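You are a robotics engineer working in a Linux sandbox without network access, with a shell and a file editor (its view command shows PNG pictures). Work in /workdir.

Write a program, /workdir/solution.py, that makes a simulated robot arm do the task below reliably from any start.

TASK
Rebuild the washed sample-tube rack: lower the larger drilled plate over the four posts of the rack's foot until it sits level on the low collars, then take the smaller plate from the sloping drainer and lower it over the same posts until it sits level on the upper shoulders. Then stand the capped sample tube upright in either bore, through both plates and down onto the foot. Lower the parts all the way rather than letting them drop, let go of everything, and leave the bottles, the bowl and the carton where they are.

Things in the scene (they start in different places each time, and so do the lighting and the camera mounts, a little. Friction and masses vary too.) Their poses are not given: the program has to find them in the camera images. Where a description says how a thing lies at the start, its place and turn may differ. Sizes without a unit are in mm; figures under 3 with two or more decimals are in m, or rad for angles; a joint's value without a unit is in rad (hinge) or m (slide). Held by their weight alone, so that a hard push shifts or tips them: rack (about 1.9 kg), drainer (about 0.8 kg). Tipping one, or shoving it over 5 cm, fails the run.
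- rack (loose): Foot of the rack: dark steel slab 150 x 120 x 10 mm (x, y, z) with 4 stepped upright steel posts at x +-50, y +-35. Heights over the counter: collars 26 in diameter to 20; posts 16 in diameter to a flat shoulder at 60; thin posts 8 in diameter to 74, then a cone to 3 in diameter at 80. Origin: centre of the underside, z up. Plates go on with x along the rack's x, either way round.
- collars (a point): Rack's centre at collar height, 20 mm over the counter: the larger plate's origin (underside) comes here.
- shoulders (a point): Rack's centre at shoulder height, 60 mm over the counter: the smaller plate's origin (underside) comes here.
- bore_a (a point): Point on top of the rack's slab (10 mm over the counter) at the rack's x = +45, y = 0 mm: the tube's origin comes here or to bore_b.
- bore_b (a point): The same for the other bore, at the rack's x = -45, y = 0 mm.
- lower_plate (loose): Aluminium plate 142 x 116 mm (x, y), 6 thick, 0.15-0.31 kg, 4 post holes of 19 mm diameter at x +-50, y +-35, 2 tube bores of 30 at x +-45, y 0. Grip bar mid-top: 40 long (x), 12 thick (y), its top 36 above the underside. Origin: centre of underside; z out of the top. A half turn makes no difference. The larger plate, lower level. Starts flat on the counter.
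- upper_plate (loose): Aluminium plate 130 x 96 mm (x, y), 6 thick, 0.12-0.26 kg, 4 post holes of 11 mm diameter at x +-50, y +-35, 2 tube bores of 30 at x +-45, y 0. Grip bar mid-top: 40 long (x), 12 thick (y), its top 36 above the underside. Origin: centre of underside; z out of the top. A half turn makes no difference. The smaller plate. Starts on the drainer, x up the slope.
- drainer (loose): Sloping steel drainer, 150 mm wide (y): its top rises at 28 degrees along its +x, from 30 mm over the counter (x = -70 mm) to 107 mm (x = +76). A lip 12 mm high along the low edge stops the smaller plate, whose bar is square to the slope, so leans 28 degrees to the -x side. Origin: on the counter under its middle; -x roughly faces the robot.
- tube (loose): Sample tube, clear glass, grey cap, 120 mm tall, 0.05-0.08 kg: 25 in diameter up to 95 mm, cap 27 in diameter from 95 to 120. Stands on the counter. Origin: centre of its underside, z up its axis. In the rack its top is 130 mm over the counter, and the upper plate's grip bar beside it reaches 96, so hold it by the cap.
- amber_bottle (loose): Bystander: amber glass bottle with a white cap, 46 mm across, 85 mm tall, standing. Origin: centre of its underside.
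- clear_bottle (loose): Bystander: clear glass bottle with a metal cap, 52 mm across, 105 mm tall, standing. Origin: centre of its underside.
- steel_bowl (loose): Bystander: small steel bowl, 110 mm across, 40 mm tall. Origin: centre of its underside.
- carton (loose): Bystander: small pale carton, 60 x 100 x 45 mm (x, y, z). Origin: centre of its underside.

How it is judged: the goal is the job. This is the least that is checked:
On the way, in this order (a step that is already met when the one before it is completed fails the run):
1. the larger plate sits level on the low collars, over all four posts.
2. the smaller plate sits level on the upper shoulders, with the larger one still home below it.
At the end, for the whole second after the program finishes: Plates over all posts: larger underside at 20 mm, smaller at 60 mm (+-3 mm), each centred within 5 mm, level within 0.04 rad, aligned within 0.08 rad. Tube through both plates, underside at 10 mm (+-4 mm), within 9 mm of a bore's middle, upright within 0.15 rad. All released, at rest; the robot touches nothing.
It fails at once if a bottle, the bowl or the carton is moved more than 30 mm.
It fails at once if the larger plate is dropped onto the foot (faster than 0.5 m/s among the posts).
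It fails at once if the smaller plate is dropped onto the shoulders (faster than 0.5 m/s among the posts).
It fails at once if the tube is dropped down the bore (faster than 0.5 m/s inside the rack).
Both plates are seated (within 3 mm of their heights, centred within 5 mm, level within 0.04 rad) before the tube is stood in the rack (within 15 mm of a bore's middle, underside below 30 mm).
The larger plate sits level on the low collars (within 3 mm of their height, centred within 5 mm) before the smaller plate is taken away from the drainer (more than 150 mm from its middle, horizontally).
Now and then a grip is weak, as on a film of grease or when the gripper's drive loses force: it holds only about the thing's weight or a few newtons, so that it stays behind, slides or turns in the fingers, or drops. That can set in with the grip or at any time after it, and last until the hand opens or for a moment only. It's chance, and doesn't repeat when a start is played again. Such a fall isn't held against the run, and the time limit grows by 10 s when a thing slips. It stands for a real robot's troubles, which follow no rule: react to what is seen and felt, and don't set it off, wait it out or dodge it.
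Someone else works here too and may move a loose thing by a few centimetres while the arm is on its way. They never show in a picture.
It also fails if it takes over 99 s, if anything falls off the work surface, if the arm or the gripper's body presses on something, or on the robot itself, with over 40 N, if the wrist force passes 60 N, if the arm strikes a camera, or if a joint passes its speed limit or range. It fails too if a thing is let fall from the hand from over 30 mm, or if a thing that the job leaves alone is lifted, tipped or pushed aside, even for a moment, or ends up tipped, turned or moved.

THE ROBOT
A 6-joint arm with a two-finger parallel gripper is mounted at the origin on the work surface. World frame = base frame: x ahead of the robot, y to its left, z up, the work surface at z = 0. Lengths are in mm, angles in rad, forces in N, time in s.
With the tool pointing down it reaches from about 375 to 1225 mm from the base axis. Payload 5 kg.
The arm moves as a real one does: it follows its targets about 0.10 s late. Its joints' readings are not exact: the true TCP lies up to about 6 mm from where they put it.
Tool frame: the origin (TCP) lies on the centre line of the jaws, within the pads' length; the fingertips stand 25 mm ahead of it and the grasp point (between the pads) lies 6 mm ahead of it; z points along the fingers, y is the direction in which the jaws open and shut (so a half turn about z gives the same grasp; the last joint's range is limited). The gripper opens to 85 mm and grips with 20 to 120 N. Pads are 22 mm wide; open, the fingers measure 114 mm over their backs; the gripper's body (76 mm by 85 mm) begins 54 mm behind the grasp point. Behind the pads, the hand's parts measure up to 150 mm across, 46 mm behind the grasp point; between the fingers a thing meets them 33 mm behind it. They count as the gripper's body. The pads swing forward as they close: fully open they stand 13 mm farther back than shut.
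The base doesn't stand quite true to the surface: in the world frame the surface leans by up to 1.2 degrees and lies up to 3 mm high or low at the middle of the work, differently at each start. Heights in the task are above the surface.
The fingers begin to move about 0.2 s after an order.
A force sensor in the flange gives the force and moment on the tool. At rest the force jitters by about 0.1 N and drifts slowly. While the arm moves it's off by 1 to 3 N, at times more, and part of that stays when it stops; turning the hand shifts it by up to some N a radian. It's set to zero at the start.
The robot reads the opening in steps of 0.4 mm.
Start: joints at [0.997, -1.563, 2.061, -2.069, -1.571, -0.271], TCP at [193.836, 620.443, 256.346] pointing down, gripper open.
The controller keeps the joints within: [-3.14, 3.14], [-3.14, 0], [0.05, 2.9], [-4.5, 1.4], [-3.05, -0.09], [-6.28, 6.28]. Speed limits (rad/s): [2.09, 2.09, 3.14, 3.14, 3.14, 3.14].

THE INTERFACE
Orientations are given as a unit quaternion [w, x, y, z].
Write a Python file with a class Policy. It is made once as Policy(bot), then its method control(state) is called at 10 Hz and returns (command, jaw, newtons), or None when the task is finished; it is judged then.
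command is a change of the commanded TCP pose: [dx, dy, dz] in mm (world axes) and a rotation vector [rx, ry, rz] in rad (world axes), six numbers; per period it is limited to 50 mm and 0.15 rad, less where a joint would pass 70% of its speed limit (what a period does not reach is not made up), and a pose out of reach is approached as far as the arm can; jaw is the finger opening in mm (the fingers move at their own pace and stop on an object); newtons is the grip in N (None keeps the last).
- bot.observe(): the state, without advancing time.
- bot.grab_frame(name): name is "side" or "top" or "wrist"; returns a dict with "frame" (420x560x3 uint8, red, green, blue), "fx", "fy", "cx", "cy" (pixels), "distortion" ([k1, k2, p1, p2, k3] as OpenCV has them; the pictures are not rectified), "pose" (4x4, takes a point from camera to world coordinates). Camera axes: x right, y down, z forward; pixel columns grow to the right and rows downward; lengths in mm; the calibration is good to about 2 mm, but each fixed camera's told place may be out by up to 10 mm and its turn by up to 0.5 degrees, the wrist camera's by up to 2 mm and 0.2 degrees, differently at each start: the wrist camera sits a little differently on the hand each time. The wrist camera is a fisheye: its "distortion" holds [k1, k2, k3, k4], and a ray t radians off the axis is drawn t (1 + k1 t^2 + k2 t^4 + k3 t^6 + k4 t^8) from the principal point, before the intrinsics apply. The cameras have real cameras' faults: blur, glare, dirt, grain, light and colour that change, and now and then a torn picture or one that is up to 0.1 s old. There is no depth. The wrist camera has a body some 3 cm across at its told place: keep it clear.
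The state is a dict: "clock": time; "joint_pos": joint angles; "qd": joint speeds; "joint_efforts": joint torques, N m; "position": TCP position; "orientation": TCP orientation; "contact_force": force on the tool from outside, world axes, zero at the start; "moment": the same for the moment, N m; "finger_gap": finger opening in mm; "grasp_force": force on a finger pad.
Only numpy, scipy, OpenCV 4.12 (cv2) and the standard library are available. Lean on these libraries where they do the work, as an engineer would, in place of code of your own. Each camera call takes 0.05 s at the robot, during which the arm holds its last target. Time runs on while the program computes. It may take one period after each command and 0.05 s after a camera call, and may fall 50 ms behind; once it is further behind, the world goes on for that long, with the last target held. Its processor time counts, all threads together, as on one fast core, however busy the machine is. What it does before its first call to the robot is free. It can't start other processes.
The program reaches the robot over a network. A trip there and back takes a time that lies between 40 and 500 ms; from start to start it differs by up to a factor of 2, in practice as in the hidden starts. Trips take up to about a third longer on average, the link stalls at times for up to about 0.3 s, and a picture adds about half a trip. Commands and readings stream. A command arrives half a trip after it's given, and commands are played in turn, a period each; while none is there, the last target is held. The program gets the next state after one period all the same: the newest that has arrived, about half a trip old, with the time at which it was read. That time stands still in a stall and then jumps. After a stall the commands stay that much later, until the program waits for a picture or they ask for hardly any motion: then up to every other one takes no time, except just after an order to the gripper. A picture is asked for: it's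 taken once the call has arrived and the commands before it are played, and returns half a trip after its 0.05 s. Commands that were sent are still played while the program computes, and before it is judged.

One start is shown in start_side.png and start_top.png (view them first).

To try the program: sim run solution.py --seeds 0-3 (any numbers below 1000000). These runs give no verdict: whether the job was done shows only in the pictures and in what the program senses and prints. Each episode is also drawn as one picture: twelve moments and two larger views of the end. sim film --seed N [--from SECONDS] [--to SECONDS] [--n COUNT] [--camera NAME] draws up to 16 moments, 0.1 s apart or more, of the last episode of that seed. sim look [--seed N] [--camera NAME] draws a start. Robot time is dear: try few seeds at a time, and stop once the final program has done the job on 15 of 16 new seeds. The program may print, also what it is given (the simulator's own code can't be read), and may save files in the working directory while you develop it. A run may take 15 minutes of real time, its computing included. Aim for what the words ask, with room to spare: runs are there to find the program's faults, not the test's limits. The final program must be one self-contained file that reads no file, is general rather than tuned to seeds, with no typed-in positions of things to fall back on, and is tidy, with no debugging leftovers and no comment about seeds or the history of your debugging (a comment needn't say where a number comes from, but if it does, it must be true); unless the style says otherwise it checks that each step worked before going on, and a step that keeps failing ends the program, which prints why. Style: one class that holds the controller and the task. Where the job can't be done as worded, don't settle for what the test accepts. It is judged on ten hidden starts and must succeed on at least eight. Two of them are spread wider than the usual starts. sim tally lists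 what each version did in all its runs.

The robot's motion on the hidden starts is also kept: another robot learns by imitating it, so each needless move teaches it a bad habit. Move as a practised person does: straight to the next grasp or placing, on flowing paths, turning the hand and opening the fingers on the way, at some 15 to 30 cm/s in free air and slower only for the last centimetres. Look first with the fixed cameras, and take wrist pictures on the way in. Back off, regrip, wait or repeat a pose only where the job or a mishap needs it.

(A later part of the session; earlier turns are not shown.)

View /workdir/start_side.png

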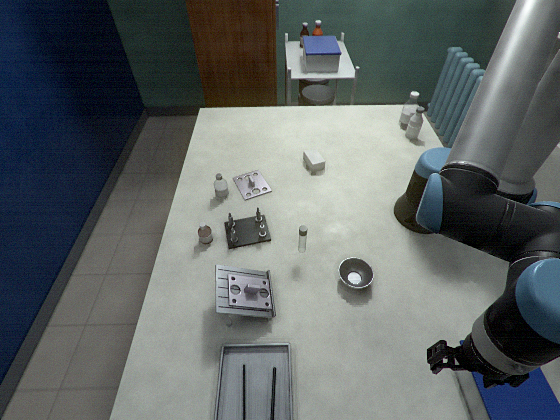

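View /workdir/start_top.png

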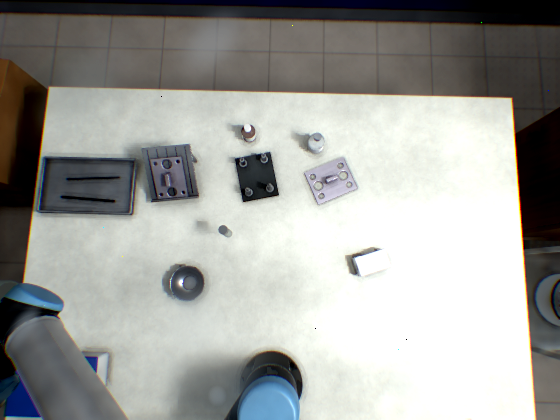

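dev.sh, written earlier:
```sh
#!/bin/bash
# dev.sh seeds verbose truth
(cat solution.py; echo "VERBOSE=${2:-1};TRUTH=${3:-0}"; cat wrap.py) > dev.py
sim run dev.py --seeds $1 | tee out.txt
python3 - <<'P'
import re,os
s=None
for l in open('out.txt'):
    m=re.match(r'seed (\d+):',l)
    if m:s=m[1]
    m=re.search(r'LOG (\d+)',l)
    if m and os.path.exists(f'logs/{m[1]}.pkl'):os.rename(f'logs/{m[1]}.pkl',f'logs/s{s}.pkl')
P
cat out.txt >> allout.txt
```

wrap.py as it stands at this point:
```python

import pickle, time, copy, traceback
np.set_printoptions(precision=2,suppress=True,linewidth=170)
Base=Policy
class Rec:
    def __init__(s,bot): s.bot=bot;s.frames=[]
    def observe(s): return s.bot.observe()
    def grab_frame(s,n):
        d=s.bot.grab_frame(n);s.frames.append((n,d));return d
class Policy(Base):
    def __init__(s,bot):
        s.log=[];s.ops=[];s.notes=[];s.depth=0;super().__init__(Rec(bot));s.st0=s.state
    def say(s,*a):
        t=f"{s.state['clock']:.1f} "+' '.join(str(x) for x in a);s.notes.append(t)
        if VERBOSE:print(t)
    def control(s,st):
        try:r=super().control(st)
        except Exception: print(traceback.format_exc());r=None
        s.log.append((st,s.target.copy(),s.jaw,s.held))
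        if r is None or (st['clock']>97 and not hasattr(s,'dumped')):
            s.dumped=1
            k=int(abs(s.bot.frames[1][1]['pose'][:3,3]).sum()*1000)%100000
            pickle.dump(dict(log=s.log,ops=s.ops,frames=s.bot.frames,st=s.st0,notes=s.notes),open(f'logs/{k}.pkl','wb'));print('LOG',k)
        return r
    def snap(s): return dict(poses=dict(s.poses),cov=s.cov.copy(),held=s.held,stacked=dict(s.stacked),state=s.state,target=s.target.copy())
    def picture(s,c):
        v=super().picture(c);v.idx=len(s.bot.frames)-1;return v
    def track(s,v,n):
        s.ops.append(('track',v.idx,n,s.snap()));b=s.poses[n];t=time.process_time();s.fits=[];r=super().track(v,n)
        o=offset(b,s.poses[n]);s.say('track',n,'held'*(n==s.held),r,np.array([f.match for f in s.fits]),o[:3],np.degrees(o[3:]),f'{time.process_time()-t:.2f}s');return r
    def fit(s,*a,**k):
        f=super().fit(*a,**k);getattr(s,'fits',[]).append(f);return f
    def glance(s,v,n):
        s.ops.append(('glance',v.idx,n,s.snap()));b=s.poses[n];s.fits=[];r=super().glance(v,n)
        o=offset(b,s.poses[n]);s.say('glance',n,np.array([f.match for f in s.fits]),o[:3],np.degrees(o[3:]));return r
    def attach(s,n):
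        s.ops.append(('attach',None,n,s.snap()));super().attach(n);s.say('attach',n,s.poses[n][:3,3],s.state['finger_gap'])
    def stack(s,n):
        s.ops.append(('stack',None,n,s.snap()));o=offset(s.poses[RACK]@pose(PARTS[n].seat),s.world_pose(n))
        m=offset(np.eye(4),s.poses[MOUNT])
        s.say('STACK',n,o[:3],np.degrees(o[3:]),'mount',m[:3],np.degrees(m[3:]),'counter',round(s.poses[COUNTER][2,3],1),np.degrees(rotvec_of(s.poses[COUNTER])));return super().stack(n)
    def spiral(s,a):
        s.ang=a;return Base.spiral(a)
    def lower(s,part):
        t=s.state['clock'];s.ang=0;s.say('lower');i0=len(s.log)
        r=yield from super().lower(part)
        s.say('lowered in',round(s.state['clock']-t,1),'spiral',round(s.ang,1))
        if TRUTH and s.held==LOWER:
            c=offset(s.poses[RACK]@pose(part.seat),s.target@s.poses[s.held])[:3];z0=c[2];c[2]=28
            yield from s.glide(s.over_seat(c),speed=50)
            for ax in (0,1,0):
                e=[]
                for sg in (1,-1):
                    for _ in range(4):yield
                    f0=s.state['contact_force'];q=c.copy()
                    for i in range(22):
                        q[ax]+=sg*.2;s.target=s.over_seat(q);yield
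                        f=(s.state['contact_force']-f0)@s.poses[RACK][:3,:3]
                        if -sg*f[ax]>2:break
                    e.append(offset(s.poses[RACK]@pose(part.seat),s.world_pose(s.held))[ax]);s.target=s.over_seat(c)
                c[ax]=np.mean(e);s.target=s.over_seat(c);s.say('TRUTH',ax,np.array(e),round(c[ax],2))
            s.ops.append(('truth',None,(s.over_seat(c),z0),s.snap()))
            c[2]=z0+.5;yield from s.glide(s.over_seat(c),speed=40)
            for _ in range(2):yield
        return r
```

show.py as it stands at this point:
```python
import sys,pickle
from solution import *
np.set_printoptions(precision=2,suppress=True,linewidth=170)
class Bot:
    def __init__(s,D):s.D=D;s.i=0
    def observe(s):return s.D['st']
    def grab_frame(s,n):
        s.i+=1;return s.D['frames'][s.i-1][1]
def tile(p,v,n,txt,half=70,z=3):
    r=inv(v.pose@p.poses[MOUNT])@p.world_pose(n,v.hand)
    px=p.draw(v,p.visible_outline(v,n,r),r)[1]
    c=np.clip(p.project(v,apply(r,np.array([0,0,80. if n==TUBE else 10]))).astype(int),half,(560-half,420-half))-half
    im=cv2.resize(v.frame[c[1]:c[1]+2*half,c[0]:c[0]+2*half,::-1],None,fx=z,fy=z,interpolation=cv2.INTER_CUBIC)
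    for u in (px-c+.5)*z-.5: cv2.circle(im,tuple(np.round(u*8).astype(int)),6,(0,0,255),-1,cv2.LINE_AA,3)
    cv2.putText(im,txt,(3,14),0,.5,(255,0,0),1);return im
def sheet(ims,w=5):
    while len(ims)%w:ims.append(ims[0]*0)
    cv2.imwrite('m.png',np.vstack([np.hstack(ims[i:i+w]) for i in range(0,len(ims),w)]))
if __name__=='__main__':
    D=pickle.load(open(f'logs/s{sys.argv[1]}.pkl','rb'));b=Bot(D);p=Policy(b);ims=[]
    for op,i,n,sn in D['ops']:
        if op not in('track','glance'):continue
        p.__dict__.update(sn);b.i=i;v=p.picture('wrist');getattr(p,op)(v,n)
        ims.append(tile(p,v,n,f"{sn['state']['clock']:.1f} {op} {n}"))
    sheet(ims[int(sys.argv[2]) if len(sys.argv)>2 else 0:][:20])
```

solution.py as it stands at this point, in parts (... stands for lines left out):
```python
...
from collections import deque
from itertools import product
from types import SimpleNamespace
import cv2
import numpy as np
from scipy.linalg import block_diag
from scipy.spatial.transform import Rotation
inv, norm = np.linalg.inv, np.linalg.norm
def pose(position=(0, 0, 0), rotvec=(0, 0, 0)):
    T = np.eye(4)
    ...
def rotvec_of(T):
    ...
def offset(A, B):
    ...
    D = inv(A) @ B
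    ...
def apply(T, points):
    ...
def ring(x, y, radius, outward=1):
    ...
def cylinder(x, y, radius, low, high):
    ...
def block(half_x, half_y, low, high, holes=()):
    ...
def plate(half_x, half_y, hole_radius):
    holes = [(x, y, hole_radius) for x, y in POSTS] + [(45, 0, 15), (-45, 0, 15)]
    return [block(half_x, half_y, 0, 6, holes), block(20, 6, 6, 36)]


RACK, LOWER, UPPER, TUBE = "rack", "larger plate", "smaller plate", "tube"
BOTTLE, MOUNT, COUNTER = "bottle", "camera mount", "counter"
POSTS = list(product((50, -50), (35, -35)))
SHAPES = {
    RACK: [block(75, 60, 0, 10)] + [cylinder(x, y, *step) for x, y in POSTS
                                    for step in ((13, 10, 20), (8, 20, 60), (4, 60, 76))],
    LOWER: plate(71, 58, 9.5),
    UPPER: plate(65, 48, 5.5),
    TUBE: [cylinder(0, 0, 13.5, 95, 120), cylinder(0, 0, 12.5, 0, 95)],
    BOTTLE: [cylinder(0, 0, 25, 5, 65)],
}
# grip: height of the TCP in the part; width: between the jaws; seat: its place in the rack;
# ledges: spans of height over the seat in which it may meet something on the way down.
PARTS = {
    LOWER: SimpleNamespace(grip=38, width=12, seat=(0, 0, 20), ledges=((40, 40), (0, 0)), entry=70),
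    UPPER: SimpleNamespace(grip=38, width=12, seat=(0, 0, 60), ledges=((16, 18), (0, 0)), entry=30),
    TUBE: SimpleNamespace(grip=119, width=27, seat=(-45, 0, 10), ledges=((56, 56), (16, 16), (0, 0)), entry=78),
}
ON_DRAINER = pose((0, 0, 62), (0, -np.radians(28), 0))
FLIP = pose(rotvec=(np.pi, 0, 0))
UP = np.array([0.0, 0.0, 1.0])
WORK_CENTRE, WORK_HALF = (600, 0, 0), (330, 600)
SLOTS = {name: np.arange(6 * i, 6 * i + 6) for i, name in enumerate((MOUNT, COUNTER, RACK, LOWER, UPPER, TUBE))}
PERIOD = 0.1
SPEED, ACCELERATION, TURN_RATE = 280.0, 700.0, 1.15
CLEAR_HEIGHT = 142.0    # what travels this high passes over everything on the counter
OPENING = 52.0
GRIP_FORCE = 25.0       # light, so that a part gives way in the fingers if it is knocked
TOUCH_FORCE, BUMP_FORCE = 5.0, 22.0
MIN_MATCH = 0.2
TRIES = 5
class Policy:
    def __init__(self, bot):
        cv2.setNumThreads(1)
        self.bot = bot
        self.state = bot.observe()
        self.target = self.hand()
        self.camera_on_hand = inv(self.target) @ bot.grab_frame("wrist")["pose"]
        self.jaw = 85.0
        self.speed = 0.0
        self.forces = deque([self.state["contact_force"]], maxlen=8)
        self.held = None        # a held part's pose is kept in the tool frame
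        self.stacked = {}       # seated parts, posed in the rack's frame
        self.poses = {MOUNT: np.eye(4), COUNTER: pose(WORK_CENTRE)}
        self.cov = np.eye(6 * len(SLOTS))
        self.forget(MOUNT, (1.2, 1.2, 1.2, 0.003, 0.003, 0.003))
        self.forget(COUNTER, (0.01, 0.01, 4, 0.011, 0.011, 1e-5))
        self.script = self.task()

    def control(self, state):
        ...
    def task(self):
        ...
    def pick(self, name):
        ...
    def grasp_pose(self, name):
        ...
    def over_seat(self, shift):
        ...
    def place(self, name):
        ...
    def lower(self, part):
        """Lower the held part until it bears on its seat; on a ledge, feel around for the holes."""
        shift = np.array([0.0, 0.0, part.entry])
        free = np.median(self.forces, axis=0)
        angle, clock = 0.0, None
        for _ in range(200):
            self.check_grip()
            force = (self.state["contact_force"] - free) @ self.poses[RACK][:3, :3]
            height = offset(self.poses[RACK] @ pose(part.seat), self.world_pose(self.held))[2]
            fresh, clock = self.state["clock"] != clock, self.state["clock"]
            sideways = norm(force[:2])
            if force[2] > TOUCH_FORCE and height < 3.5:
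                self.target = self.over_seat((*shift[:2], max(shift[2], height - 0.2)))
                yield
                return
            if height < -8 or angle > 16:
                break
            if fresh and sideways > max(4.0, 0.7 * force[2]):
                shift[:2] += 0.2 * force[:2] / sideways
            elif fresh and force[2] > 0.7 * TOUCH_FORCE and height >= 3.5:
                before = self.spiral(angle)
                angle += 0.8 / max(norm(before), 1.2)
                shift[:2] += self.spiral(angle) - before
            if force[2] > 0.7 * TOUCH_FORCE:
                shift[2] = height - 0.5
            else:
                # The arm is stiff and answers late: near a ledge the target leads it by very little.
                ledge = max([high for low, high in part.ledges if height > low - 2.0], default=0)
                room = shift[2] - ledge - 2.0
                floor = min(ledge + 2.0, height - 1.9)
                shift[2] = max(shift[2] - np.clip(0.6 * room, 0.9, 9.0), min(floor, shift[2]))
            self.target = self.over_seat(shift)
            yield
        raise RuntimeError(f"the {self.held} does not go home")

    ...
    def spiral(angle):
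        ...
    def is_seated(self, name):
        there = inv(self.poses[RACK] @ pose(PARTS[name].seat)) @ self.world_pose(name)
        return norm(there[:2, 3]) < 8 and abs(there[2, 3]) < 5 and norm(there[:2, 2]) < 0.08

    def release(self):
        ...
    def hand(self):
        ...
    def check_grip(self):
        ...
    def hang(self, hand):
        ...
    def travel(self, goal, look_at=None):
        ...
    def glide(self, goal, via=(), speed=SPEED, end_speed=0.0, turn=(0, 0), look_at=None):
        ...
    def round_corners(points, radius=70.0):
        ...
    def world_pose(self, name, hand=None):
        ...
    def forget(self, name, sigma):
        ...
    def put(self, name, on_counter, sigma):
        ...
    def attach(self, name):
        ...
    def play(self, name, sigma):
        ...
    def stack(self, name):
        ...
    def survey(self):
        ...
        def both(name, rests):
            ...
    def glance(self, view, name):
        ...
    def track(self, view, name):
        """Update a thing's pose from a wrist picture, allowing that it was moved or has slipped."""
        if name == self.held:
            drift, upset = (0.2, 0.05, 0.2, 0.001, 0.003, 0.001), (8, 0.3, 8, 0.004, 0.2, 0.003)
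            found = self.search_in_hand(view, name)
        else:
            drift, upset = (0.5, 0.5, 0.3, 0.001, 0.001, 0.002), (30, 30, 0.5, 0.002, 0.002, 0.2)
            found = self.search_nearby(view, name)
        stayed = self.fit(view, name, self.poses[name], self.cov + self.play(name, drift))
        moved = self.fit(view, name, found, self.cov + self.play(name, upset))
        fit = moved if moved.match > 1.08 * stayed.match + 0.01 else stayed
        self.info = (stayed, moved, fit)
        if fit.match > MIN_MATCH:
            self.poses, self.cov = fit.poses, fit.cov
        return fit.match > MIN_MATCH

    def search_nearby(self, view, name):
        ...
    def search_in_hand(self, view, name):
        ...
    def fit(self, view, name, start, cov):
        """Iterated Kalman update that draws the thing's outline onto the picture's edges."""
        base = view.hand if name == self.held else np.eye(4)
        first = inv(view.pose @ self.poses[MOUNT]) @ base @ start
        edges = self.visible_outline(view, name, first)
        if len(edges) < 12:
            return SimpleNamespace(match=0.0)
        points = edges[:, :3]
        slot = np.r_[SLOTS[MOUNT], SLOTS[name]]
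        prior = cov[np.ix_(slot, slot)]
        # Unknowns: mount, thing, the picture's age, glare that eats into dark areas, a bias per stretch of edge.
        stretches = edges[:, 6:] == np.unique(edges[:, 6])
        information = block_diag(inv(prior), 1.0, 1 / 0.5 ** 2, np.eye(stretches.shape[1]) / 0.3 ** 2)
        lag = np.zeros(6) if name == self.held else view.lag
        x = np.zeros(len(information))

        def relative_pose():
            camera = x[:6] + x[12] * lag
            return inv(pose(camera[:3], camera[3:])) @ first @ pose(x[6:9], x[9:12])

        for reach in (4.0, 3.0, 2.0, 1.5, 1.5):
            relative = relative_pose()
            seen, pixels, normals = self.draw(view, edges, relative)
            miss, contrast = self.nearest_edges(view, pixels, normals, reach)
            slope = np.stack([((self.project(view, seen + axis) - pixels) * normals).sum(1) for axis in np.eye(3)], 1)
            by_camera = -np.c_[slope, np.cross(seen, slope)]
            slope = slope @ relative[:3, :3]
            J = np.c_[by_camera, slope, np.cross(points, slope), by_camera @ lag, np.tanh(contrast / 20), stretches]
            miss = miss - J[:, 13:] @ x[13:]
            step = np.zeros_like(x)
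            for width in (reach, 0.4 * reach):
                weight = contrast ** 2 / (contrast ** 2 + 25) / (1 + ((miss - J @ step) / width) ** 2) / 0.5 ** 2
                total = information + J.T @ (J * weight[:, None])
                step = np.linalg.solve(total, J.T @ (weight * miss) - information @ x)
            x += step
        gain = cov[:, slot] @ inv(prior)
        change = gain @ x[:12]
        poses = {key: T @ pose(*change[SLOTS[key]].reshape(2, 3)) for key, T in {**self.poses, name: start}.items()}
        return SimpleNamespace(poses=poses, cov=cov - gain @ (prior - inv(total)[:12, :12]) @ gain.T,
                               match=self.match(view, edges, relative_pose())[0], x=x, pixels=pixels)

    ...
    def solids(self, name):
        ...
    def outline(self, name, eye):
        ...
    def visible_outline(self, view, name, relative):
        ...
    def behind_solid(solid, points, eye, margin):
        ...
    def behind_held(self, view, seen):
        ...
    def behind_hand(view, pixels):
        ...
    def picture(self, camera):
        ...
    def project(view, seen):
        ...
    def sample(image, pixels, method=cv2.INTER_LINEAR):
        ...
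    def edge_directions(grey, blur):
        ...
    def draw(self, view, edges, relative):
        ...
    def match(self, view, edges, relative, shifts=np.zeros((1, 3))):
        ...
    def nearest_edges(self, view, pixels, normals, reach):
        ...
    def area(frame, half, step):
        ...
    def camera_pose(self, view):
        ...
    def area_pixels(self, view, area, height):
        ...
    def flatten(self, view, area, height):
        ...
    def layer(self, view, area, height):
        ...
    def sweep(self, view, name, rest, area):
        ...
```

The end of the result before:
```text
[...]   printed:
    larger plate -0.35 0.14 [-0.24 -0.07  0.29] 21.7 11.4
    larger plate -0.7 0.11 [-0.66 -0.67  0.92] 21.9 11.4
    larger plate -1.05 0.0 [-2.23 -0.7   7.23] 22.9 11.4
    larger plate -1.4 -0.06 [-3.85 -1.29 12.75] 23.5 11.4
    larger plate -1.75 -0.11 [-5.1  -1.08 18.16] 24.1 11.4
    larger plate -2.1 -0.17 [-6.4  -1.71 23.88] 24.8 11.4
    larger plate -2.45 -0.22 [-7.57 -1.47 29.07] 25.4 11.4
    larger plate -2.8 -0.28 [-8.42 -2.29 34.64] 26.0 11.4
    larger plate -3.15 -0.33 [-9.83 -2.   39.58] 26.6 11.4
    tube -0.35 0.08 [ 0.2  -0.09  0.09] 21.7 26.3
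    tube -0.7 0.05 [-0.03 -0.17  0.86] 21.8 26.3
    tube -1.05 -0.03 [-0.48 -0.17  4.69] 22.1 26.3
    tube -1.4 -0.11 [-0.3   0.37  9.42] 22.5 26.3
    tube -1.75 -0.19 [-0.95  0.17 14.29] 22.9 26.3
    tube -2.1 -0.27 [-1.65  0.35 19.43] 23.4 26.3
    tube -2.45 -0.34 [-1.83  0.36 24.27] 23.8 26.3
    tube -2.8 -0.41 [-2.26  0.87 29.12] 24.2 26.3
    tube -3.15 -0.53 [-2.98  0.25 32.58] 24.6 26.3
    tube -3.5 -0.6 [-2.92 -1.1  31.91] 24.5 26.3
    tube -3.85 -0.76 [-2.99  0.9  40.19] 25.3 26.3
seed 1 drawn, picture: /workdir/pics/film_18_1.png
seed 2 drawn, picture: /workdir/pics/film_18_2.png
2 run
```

```bash
cd /workdir; python3 - <<'E'
s=open('solution.py').read()
a=s.index("            if force[2] > 0.7 * TOUCH_FORCE:\n                shift[2]");b=s.index("            self.target = self.over_seat(shift)\n")
s=s[:a]+'''            if force[2] > 0.7 * TOUCH_FORCE:
                shift[2] = height - 0.5
                ledges.append(height)
            else:
                # The arm is stiff and answers late: near a ledge the target leads it by very little.
                room = max(0.0, min(max(shift[2] - ledge, ledge - height) for ledge in ledges) - part.doubt)
                lowest = height - 2.0 - 4 * room - (30 if height > max(l for l in ledges if l < max(shift[2], 0) + part.doubt) + part.doubt + 1 else 0)
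                shift[2] = max(shift[2] - min(0.7 + 0.6 * room, 9.0), min(lowest, shift[2]))
'''+s[b:]
s=s.replace("angle, clock = 0.0, None","angle, clock, ledges = 0.0, None, list(part.ledges)")
s=s.replace("ledges=((40, 40), (0, 0))","ledges=(40, 0), doubt=6").replace("ledges=((16, 18), (0, 0))","ledges=(18, 0), doubt=4").replace("ledges=((56, 56), (16, 16), (0, 0))","ledges=(56, 16, 0), doubt=4")
s=s.replace("height < 3.5","height < 8").replace("height >= 3.5","height >= 8").replace("height < -8","height < -12").replace("abs(there[2, 3]) < 5","abs(there[2, 3]) < 8")
s=s.replace("grip=38","grip=42")
s=s.replace("fit = moved if moved.match > 1.08 * stayed.match + 0.01 else stayed","fit = moved if moved.match > (1.5 if name == self.held == TUBE else 1.15) * stayed.match + 0.01 else stayed")
s=s.replace("np.eye(stretches.shape[1]) / 0.3 ** 2","np.eye(stretches.shape[1]) / 0.6 ** 2")
s=s.replace("(0.01, 0.01, 4, 0.011","(0.01, 0.01, 5, 0.011")
open('solution.py','w').write(s)
w=open('wrap.py').read()
a=w.index("        if r is None or (st");b=w.index("        return r\n    def snap")
w=w[:a]+'''        if not hasattr(s,'fh'):
            k=int(abs(s.bot.frames[1][1]['pose'][:3,3]).sum()*1000)%100000
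            s.fh=open(f'logs/{k}.pkl','wb');print('LOG',k);s.nf=0;pickle.dump(s.st0,s.fh)
        pickle.dump(dict(log=s.log[-1:],ops=s.ops,frames=s.bot.frames[s.nf:],notes=s.notes),s.fh);s.fh.flush();s.ops=[];s.notes=[];s.nf=len(s.bot.frames)
'''+w[b:]
w=w.replace("for ax in (0,1,0):","for ax in (0,1):")
open('wrap.py','w').write(w)
w=open('show.py').read()
w=w.replace("class Bot:","""def load(seed):
    f=open(f'logs/s{seed}.pkl','rb');D=dict(st=pickle.load(f),log=[],ops=[],frames=[],notes=[])
    try:
        while 1:
            for k,v in pickle.load(f).items():D[k]+=v
    except EOFError: return D
class Bot:""").replace("pickle.load(open(f'logs/s{sys.argv[1]}.pkl','rb'))","load(sys.argv[1])")
open('show.py','w').write(w)
E
./dev.sh 0-3 1 1; python3 show.py 1
```

View /workdir/m.png

```text
seed 0: ran (41.48 s, 0.53 s of it while the program computed)
  peaks (forces smoothed over 0.04 s; joint_speed as a share of its limit): {'wrist_N': 27.82, 'joint_speed': 0.48}
  printed:
    LOG 57589
    3.7 track larger plate  True [0.11 0.27] [-3.45 -8.63  1.93] [ 0.24 -0.21 -0.89] 0.03s
    4.5 glance larger plate [0.33] [-0.12  0.08  6.78] [ 0.05  0.07 -0.14]
    4.9 attach larger plate [-0.14  0.   35.3 ] 11.392
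    5.8 track larger plate held True [0.41 0.41] [ 1.09 -0.03  0.4 ] [-0.02 -0.11  0.02] 0.02s
    5.8 track rack  True [0.4  0.39] [ -1.57 -11.07  -4.65] [ 0.78 -0.46  2.73] 0.05s
    6.8 track larger plate held True [0.45 0.43] [0.01 0.01 0.07] [ 0.02 -0.16 -0.04] 0.02s
    6.8 track rack  True [0.49 0.51] [-3.32  9.74 -1.01] [-0.08  0.09 -2.28] 0.04s
    7.6 lower
    11.4 lowered in 3.8 spiral 0
    14.4 TRUTH 0 [ 0.94 -1.  ] -0.03
    17.3 TRUTH 1 [ 0.37 -2.85] -1.24
    18.2 track larger plate held True [0.38 0.38] [ 0.1   0.02 -0.18] [ 0.06 -0.02 -0.04] 0.02s
    18.2 STACK larger plate [-0.14 -1.26  5.23] [ 0.07 -0.01 -0.05] mount [-0.6   0.35  0.7 ] [-0.02 -0.   -0.03] counter 3.3 [ 0.67 -0.82  0.  ]
    20.9 track smaller plate  True [0.58 0.58] [-0.85  0.77  1.38] [-0.16 -0.24  1.95] 0.03s
    21.7 glance smaller plate [0.62] [0.04 0.08 1.5 ] [-0.12 -0.17  0.05]
    22.2 attach smaller plate [-0.    0.   40.53] 11.392
    24.4 track smaller plate held True [0.29 0.29] [-0.04  0.08 -0.44] [0.03 0.04 0.08] 0.02s
    24.4 track rack  True [0.38 0.38] [-0.07  0.04 -0.13] [ 0.04  0.06 -0.17] 0.04s
    25.4 lower
    28.2 lowered in 2.8 spiral 0
    28.2 track smaller plate held True [0.41 0.4 ] [-0.24  0.14  0.82] [ 0.05  0.32 -0.04] 0.02s
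    28.2 STACK smaller plate [0.25 0.3  3.58] [ 0.05  0.27 -0.07] mount [-0.55  0.27  0.9 ] [ 0.02  0.06 -0.02] counter 3.4 [ 0.59 -0.79  0.  ]
    30.1 track tube  True [0.58 0.58] [-6.38  0.96 -0.47] [0.02 0.13 0.23] 0.02s
    31.0 glance tube [0.61] [-0.45 -0.42 -0.52] [ 0.06  0.06 -0.21]
    31.4 attach tube [ -0.36   0.   119.53] 26.343999999999998
    32.6 track tube held True [0.3 0. ] [-0.06 -0.22 -0.07] [-0.01  0.08 -0.  ] 0.01s
    32.6 track rack  True [0.39 0.39] [-0.42 -0.43 -0.06] [ 0.06 -0.06  0.07] 0.05s
    33.0 lower
    38.9 lowered in 5.9 spiral 0
    38.9 track tube held False [0.06 0.  ] [-0.  0.  0.] [-0. -0. -0.] 0.01s
    38.9 STACK tube [ 1.06  0.02 -4.16] [-0.   -0.11  0.  ] mount [-0.62  0.32  0.83] [ 0.02  0.04 -0.  ] counter 2.8 [ 0.7  -0.71  0.  ]
    The rack is rebuilt and the tube stands in it.
seed 1: ran (41.08 s, 0.56 s of it while the program computed)
  peaks (forces smoothed over 0.04 s; joint_speed as a share of its limit): {'wrist_N': 36.63, 'joint_speed': 0.45}
  printed:
    LOG 48113
    3.7 track larger plate  True [0.13 0.29] [12.72 -0.33  1.96] [0.09 0.56 0.12] 0.03s
    4.5 glance larger plate [0.24] [ 0.81 -0.39  1.26] [-0.15  0.29  0.03]
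    4.9 attach larger plate [ 0.77  0.   40.81] 11.392
    5.5 track larger plate held True [0.36 0.35] [0.53 0.01 0.92] [0.01 0.44 0.05] 0.02s
    5.5 track rack  True [0.12 0.4 ] [  8.76 -15.87   1.94] [-0.79  0.27 -0.28] 0.05s
    7.0 track larger plate held True [0.56 0.58] [ 0.68  0.03 -0.16] [-0.04 -0.19 -0.03] 0.02s
    7.0 track rack  True [0.47 0.49] [-0.2  -0.48 -1.54] [ 0.11 -0.02 -0.17] 0.04s
    7.9 lower
    11.3 lowered in 3.4 spiral 0
    14.7 TRUTH 0 [ 2.61 -0.45] 1.08
    17.6 TRUTH 1 [ 1.09 -2.24] -0.58
    18.4 track larger plate held True [0.42 0.46] [-0.21  0.   -0.37] [ 0.02  0.07 -0.07] 0.02s
    18.4 STACK larger plate [ 0.52 -0.42  7.17] [ 0.04  0.1  -0.1 ] mount [ 0.69 -0.26  0.56] [0.16 0.02 0.03] counter 0.9 [0.07 0.52 0.  ]
    21.5 track smaller plate  True [0.19 0.54] [  7.86 -17.23  -2.9 ] [-2.56  0.58 -3.63] 0.03s
    22.4 glance smaller plate [0.59] [0.39 0.24 1.43] [-0.1  -0.24  0.16]
    22.9 attach smaller plate [ 0.35  0.   40.6 ] 11.392
    25.4 track smaller plate held True [0.37 0.38] [ 0.04  0.22 -0.44] [ 0.07  0.41 -0.04] 0.02s
    25.4 track rack  True [0.38 0.39] [-0.34  0.77 -1.09] [ 0.01  0.09 -0.24] 0.04s
    26.2 lower
    29.3 lowered in 3.1 spiral 0
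    29.3 track smaller plate held True [0.45 0.46] [-0.38  0.11  0.13] [ 0.07  0.24 -0.07] 0.02s
    29.3 STACK smaller plate [ 0.33 -0.19 -0.82] [ 0.02  0.14 -0.11] mount [0.89 0.29 0.55] [ 0.23  0.06 -0.05] counter 1.0 [-0.06  0.62  0.  ]
    31.1 track tube  True [0.12 0.59] [  7.4  -14.64  -0.54] [-0.05 -0.06 -2.  ] 0.02s
    32.0 glance tube [0.59] [-0.4  -0.24 -0.35] [-0.03 -0.03 -3.54]
    32.3 attach tube [ -0.44   0.   119.34] 26.343999999999998
    33.6 track tube held True [0.44 0.49] [0.74 0.23 0.  ] [ 0.09 -0.35 -0.  ] 0.01s
    33.6 track rack  True [0.44 0.44] [-0.08  0.27 -0.52] [ 0.1  -0.12 -0.02] 0.05s
    34.0 lower
    39.6 lowered in 5.6 spiral 0
    39.6 track tube held True [0.13 0.47] [-13.95  -0.78   2.29] [-0.26  7.89  0.01] 0.02s
    Stopped: the tube did not reach its seat
seed 2: ran (48.48 s, 0.55 s of it while the program computed)
  peaks (forces smoothed over 0.04 s; joint_speed as a share of its limit): {'wrist_N': 21.53, 'joint_speed': 0.41}; upsets: ['lower_plate was moved 19 mm at 3.1 s']
  printed:
    LOG 45888
    3.7 track larger plate  True [0.11 0.31] [  6.99 -13.31   2.1 ] [ 0.47  0.47 -2.61] 0.03s
    4.6 glance larger plate [0.31] [0.81 0.71 3.74] [ 0.64  0.38 -0.05]
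    5.2 attach larger plate [ 0.65  0.   38.4 ] 11.392
    6.3 track larger plate held True [0.51 0.51] [-0.02 -0.07  0.97] [-0.05 -0.94 -0.08] 0.02s
    6.3 track rack  True [0.35 0.44] [-8.38 -9.32  1.97] [-0.21 -0.86  2.05] 0.05s
    7.3 track larger plate held True [0.55 0.54] [ 0.1  -0.01  0.15] [-0.   -0.48 -0.04] 0.02s
    7.3 track rack  True [0.52 0.52] [-1.45 12.96  0.42] [-0.21  0.05  0.26] 0.04s
    8.1 lower
    16.5 lowered in 8.4 spiral 9.3
    20.0 TRUTH 0 [ 1.95 -0.71] 0.62
    23.0 TRUTH 1 [-0.11 -3.12] -1.61
    23.9 track larger plate held True [0.42 0.43] [-0.26  0.03 -0.19] [ 0.03 -0.1   0.02] 0.02s
    23.9 STACK larger plate [ 0.14 -1.47  5.36] [ 0.04 -0.08  0.02] mount [-0.55 -1.1   0.65] [-0.   -0.03 -0.27] counter 1.2 [ 0.63  0.14 -0.  ]
    26.7 track smaller plate  True [0.57 0.58] [-1.57 -4.88  0.45] [-1.54  0.25 -1.74] 0.03s
    27.6 glance smaller plate [0.61] [-0.02 -0.59 -2.05] [ 0.3  -0.28  0.02]
    28.1 attach smaller plate [-0.14  0.   44.1 ] 11.392
    30.2 track smaller plate held True [0.4 0.4] [ 0.33  0.18 -0.26] [ 0.05 -0.38  0.  ] 0.02s
    30.2 track rack  True [0.38 0.39] [-0.22  0.99  0.21] [ 0.01 -0.07 -0.06] 0.04s
    31.2 lower
    34.7 lowered in 3.5 spiral 0
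    34.7 track smaller plate held True [0.49 0.49] [-0.17 -0.02  0.12] [-0.   -0.05  0.05] 0.02s
    34.7 STACK smaller plate [ 0.65 -0.13 -0.55] [-0.02 -0.16  0.07] mount [-0.43 -1.14  0.55] [-0.05 -0.   -0.24] counter 1.1 [ 0.68  0.08 -0.  ]
    36.4 track tube  True [0.64 0.64] [-6.71 -0.45 -0.34] [-0.01 -0.02 -0.13] 0.02s
    37.2 glance tube [0.63] [-3.93  0.28 -0.65] [ 0.07 -0.06 -1.28]
    37.6 attach tube [ -3.9    0.   119.64] 27.412
    38.8 track tube held True [0.32 0.  ] [ 0.84 -0.09  0.18] [ 0.   -0.41 -0.  ] 0.01s
    38.8 track rack  True [0.47 0.47] [0.13 0.85 0.03] [ 0.01 -0.04 -0.01] 0.05s
    39.4 lower
    45.8 lowered in 6.4 spiral 0
    45.8 track tube held False [0.11 0.  ] [ 0. -0.  0.] [ 0. -0.  0.] 0.01s
    45.8 STACK tube [ 0.58 -0.06 -1.55] [-0.01 -0.06  0.  ] mount [-0.48 -1.16  0.6 ] [-0.06 -0.01 -0.25] counter 0.5 [ 0.73 -0.01 -0.01]
    The rack is rebuilt and the tube stands in it.
seed 3: ran (45.85 s, 0.53 s of it while the program computed)
  peaks (forces smoothed over 0.04 s; joint_speed as a share of its limit): {'wrist_N': 21.68, 'joint_speed': 0.39}; upsets: ['lower_plate was moved 25 mm at 2.8 s']
  printed:
    LOG 40479
    4.1 track larger plate  True [0.03 0.39] [-30.43  -9.95   0.96] [-0.6   0.06 -1.43] 0.03s
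    7.1 track larger plate  True [0.33 0.33] [-0.57 -1.2   8.41] [ 0.84 -0.15 -0.07] 0.02s
    7.9 glance larger plate [0.39] [ 0.06  0.11 -0.06] [ 0.66  0.06 -0.43]
    8.4 attach larger plate [-0.07  0.   42.1 ] 11.392
    9.6 track larger plate held True [0.49 0.51] [-1.54 -0.43 -1.48] [-0.11  0.24 -0.18] 0.02s
    9.6 track rack  True [0.7 0.2] [-8.78  3.98 -0.11] [0.01 0.   2.2 ] 0.04s
    10.8 track larger plate held True [0.53 0.54] [ 0.17 -0.1  -0.13] [-0.02  0.01  0.08] 0.02s
    10.8 track rack  True [0.45 0.47] [ 5.91  6.25 -1.15] [0.16 0.1  0.57] 0.04s
    11.6 lower
    17.7 lowered in 6.1 spiral 5.2
    20.9 TRUTH 0 [ 1.55 -0.6 ] 0.47
    23.9 TRUTH 1 [-1.52 -4.9 ] -3.21
    25.0 track larger plate held True [0.41 0.39] [-0.41  0.13 -0.37] [ 0.08 -0.06 -0.  ] 0.02s
    25.0 STACK larger plate [-0.22 -2.77 -2.41] [ 0.1  -0.02 -0.  ] mount [ 0.19  0.82 -1.1 ] [ 0.01  0.   -0.18] counter 9.6 [ 0.22 -0.74  0.  ]
    27.7 track smaller plate  True [0.43 0.59] [-4.64  9.37  0.5 ] [0.83 0.41 1.45] 0.03s
    28.5 glance smaller plate [0.63] [ 0.35 -1.73 -4.86] [-0.   -0.5   0.05]
    29.0 attach smaller plate [ 0.25  0.   46.9 ] 11.036
    31.0 track smaller plate held True [0.36 0.36] [-0.11 -0.09 -0.16] [-0.03 -0.05  0.03] 0.02s
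    31.0 track rack  True [0.34 0.33] [ 0.31  1.59 -0.72] [ 0.18 -0.31  0.59] 0.04s
    31.9 lower
    34.9 lowered in 3.0 spiral 0
    34.9 track smaller plate held True [0.49 0.49] [-0.45 -0.12 -0.27] [-0.02  0.13 -0.05] 0.02s
    34.9 STACK smaller plate [ 0.34 -0.54 -0.1 ] [-0.06  0.03 -0.08] mount [-0.02  0.85 -1.35] [ 0.03  0.03 -0.15] counter 7.9 [ 0.6 -1.1  0. ]
    36.4 track tube  True [0.47 0.47] [-0.42  6.14 -0.59] [-0.04  0.07 -1.32] 0.02s
    37.1 glance tube [0.51] [ 0.74  1.39 -1.22] [ 0.1   0.04 -1.74]
    37.5 attach tube [  0.77   0.   120.27] 25.987999999999996
    38.6 track tube held True [0.27 0.39] [ 1.1   0.2  -0.21] [ 0.1  -0.45 -0.  ] 0.02s
    38.6 track rack  True [0.44 0.44] [-0.1   0.51 -0.64] [-0.01  0.11 -0.09] 0.05s
    39.0 lower
    44.3 lowered in 5.3 spiral 0
    44.3 track tube held True [-0.05  0.32] [-18.54   0.1    4.24] [-0.   18.15 -0.03] 0.02s
    Stopped: the tube did not reach its seat
seed 0 drawn, picture: /workdir/pics/film_22_0.png
seed 1 drawn, picture: /workdir/pics/film_22_1.png
seed 2 drawn, picture: /workdir/pics/film_22_2.png
seed 3 drawn, picture: /workdir/pics/film_22_3.png
4 run
```

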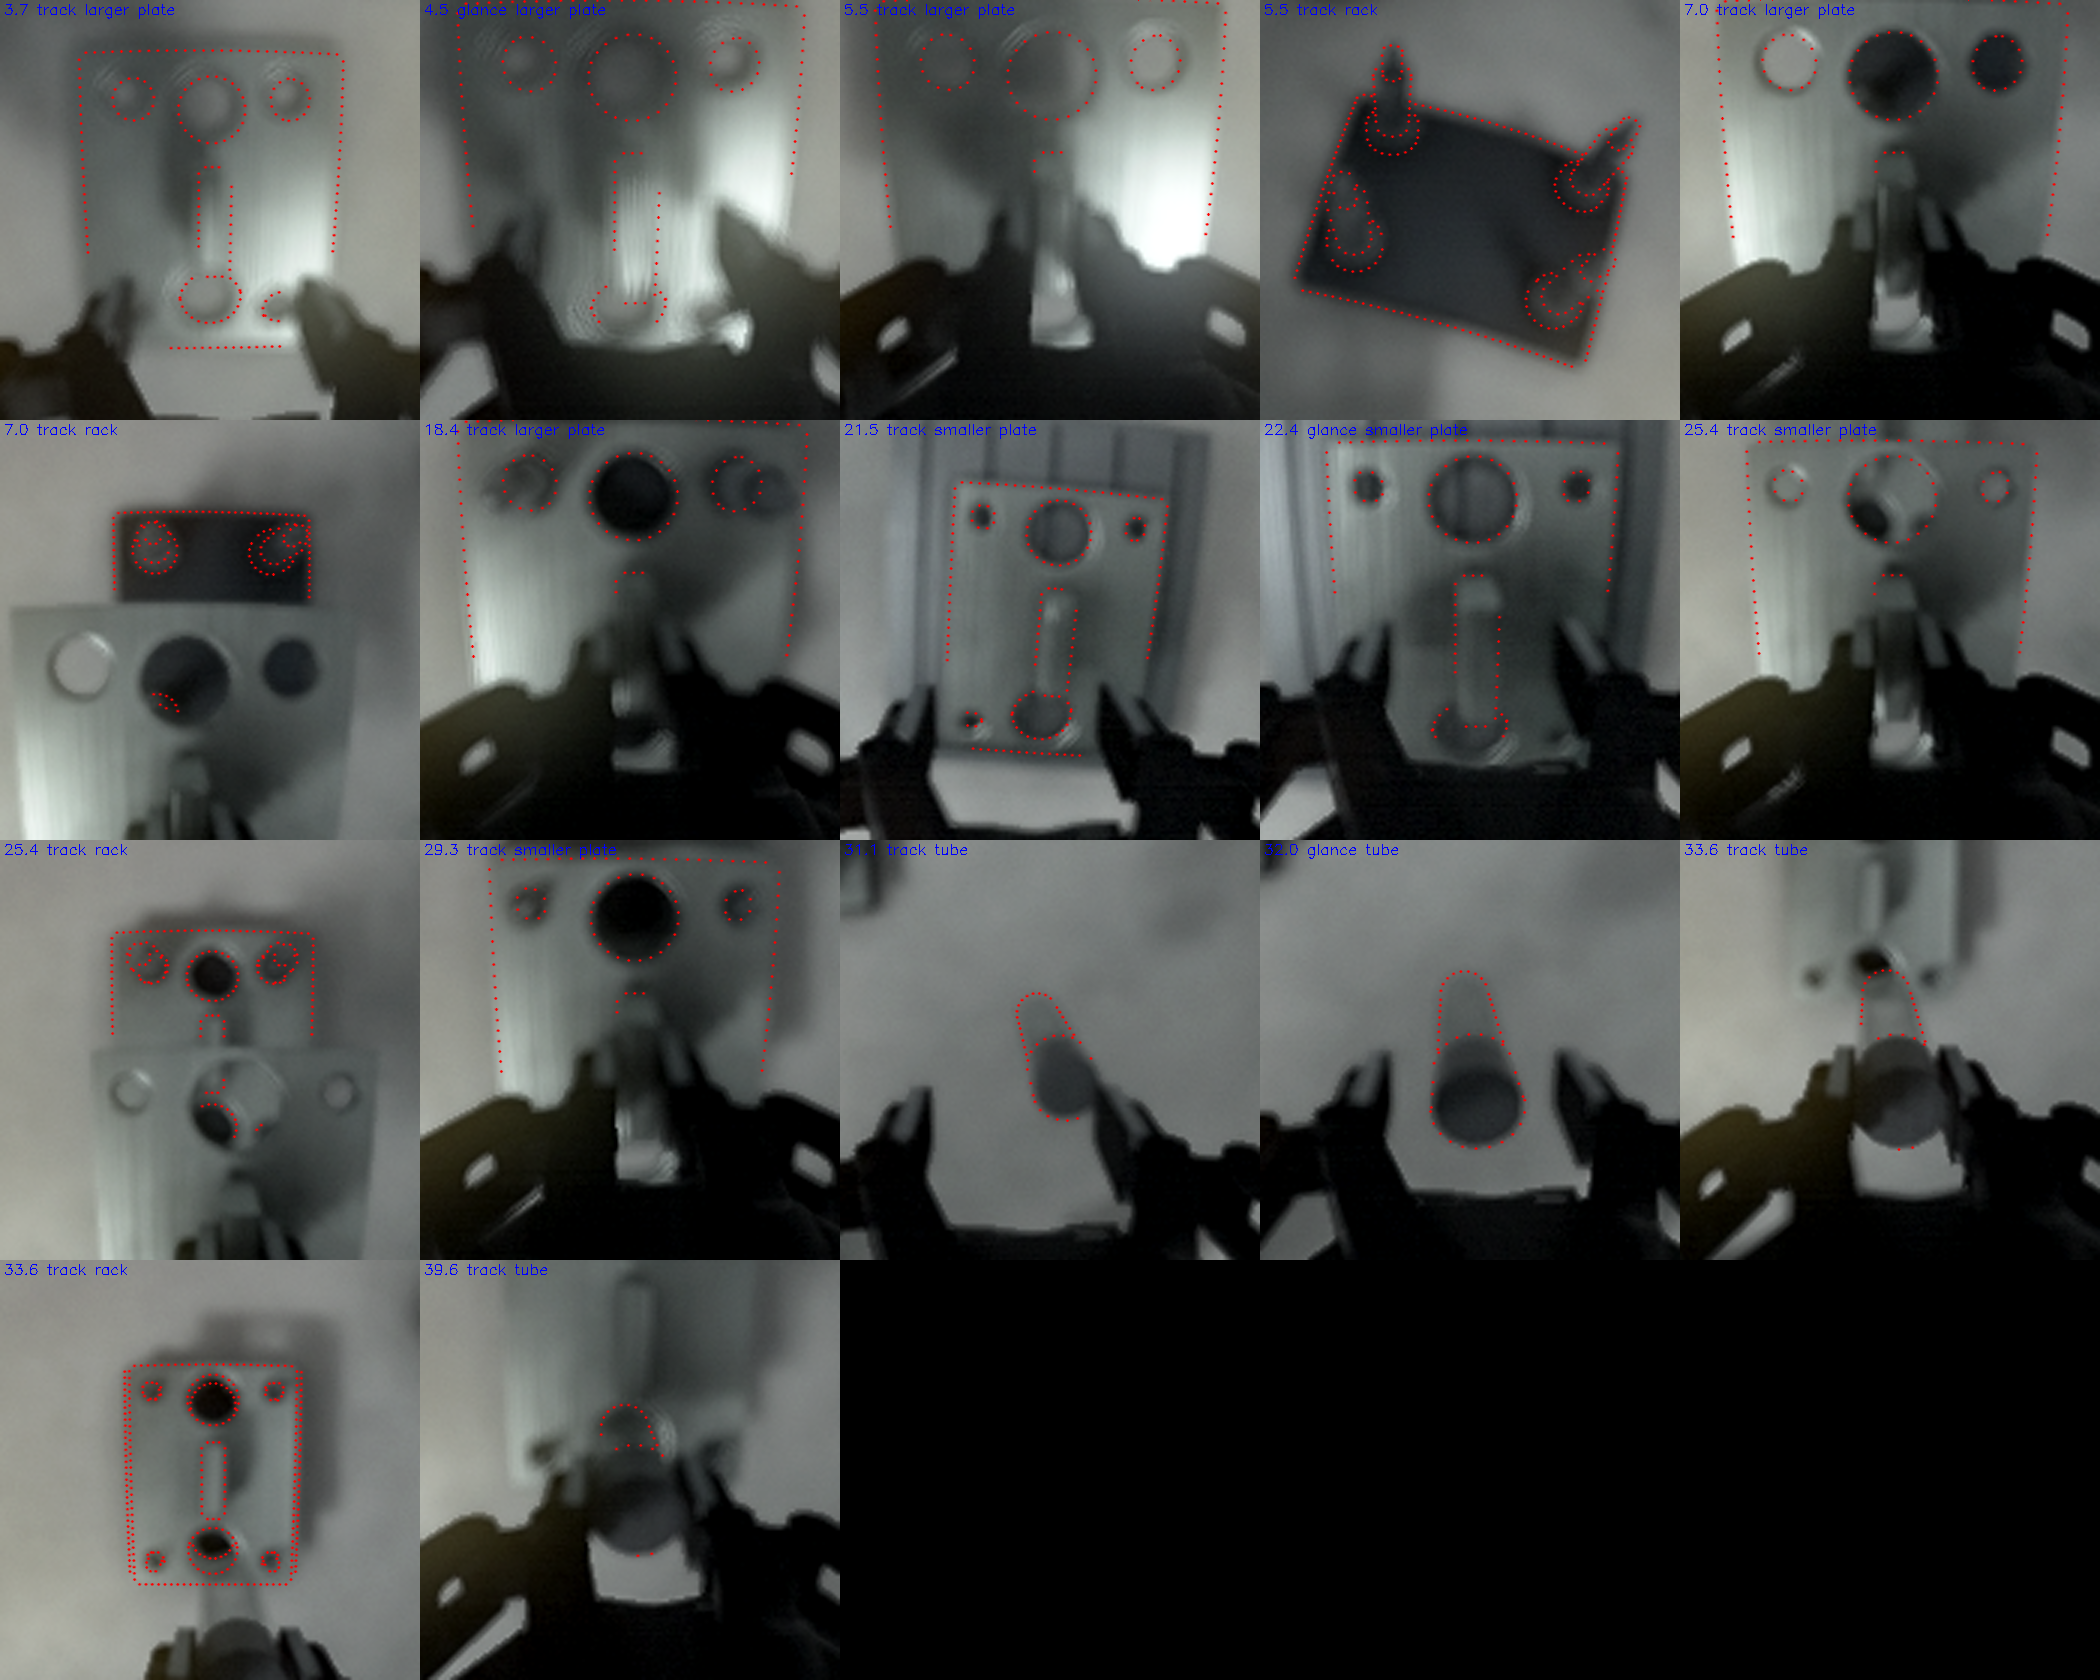

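```bash
cd /workdir; cat > tlag.py <<'E'
from show import *
for s in range(4):
    D=load(s);b=Bot(D);p=Policy(b);ops=D['ops']
    tr=[o for o in ops if o[0]=='truth'][0]
    R=tr[2][0]@tr[3]['poses'][LOWER]@pose((0,0,-48+tr[2][1]))
    L=np.array([[l[0]['clock'],*l[0]['position']] for l in D['log']])
    for k,(op,i,n,sn) in enumerate(ops):
        if op not in('track','glance') or sn['held']==n:continue
        p.__dict__.update(sn);b.i=i;v=p.picture('wrist')
        lagw=v.hand[:3,3]-sn['target'][:3,3];v.lag=v.lag*0
        p.poses=dict(p.poses);p.cov=p.cov.copy()
        if n==RACK: ref=R
        else: ref=[o for o in ops[k:] if o[0]=='attach'][0][3]['poses'][n]
        p.forget(MOUNT,np.full(6,1e-5));p.forget(n,(10,10,10 if n!=TUBE else 1,.003,.003,.1));c=p.cov
        p.track(v,n);p.cov=c;p.glance(v,n)
        print(s,op,n.ljust(14),'lag',lagw,'err',p.poses[n][:3,3]-ref[:3,3])
E
python3 tlag.py
```

```text
0 track larger plate   lag [-0.32  0.    8.58] err [ 0.69 -0.15  5.79]
0 glance larger plate   lag [-0.2  -0.06  0.43] err [0.28 0.08 1.5 ]
0 track rack           lag [12.38 21.1  -2.92] err [-1.23  0.09 -7.09]
0 track rack           lag [ 4.18  7.57 -0.04] err [-0.95 -0.51 -4.79]
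0 track smaller plate  lag [-4.39  1.28  7.4 ] err [-0.63  0.39  0.83]
0 glance smaller plate  lag [-0.39  0.05  0.37] err [-0.18 -0.1   0.16]
0 track rack           lag [ 1.83 -8.58  0.45] err [-0.5   1.63  3.46]
0 track tube           lag [-0.19  8.66  0.49] err [ 0.28 -0.38  0.2 ]
0 glance tube           lag [-0.17  0.09  0.4 ] err [-0.14  0.   -0.19]
0 track rack           lag [ 2.07 -8.48  0.21] err [-0.9   0.82 -0.22]
1 track larger plate   lag [-0.22  0.06  8.66] err [0.22 0.51 0.3 ]
1 glance larger plate   lag [-0.2  -0.04  0.49] err [ 0.81 -1.64  2.25]
1 track rack           lag [  0.26   4.99 -23.14] err [-0.75  0.93 -4.62]
1 track rack           lag [ 0.21  8.81 -0.18] err [-2.89  0.25 -6.57]
1 track smaller plate  lag [-2.77  1.72  7.51] err [-0.61  0.3   1.01]
1 glance smaller plate  lag [-0.32  0.14  0.36] err [ 0.13 -0.1   0.08]
1 track rack           lag [-2.9  -8.45  0.37] err [-1.15  1.79 -6.2 ]
1 track tube           lag [4.33 6.76 0.17] err [ 0.05 -0.22  0.13]
1 glance tube           lag [-0.15  0.09  0.38] err [-0.46 -0.11 -0.56]
1 track rack           lag [-2.69 -8.4   0.26] err [-1.15  1.36 -6.22]
2 track larger plate   lag [-0.31  0.    8.55] err [ 0.06 -1.32  0.31]
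2 glance larger plate   lag [-0.16 -0.04  0.31] err [-0.53  0.74 -0.7 ]
2 track rack           lag [-0.75 24.32 -0.03] err [-1.6  -7.64 -4.59]
2 track rack           lag [-0.36  8.35 -0.15] err [ 0.32 -5.02 -2.88]
2 track smaller plate  lag [-1.47  4.02  7.47] err [0.16 0.16 0.11]
2 glance smaller plate  lag [-0.26  0.25  0.47] err [-0.13 -0.01  0.03]
2 track rack           lag [-5.26 -6.69  0.48] err [-0.9   2.01  0.48]
2 track tube           lag [ 8.67 -0.37  0.29] err [-0.22 -0.21  0.53]
2 glance tube           lag [-0.18  0.06  0.52] err [-0.12 -0.03 -0.17]
2 track rack           lag [-7.97 -0.15  0.28] err [-0.31  2.63 -0.73]
3 track larger plate   lag [-0.27  0.03  8.62] err [ 0.75 -0.9  -5.66]
3 track larger plate   lag [ 0.49 -1.63 -0.05] err [-1.97  1.28  4.17]
3 glance larger plate   lag [-0.2  -0.06  0.41] err [-0.35  0.06 -1.74]
3 track rack           lag [-0.33 16.06 -0.32] err [ 0.87 -4.64 -4.79]
3 track rack           lag [-0.29  8.59 -0.16] err [ 1.37  0.96 -5.32]
3 track smaller plate  lag [-2.4   3.61  6.97] err [-0.    0.27 -0.41]
3 glance smaller plate  lag [-0.36  0.15  0.48] err [-0.19 -0.12  0.07]
3 track rack           lag [-3.24 -8.07  0.59] err [ 0.77  0.55 -5.75]
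3 track tube           lag [6.41 6.23 0.29] err [ 0.33 -0.28  0.75]
3 glance tube           lag [-0.2   0.05  0.5 ] err [-0.27 -0.14 -0.54]
3 track rack           lag [-4.24 -6.83  0.43] err [-0.08  3.18 -2.95]
```

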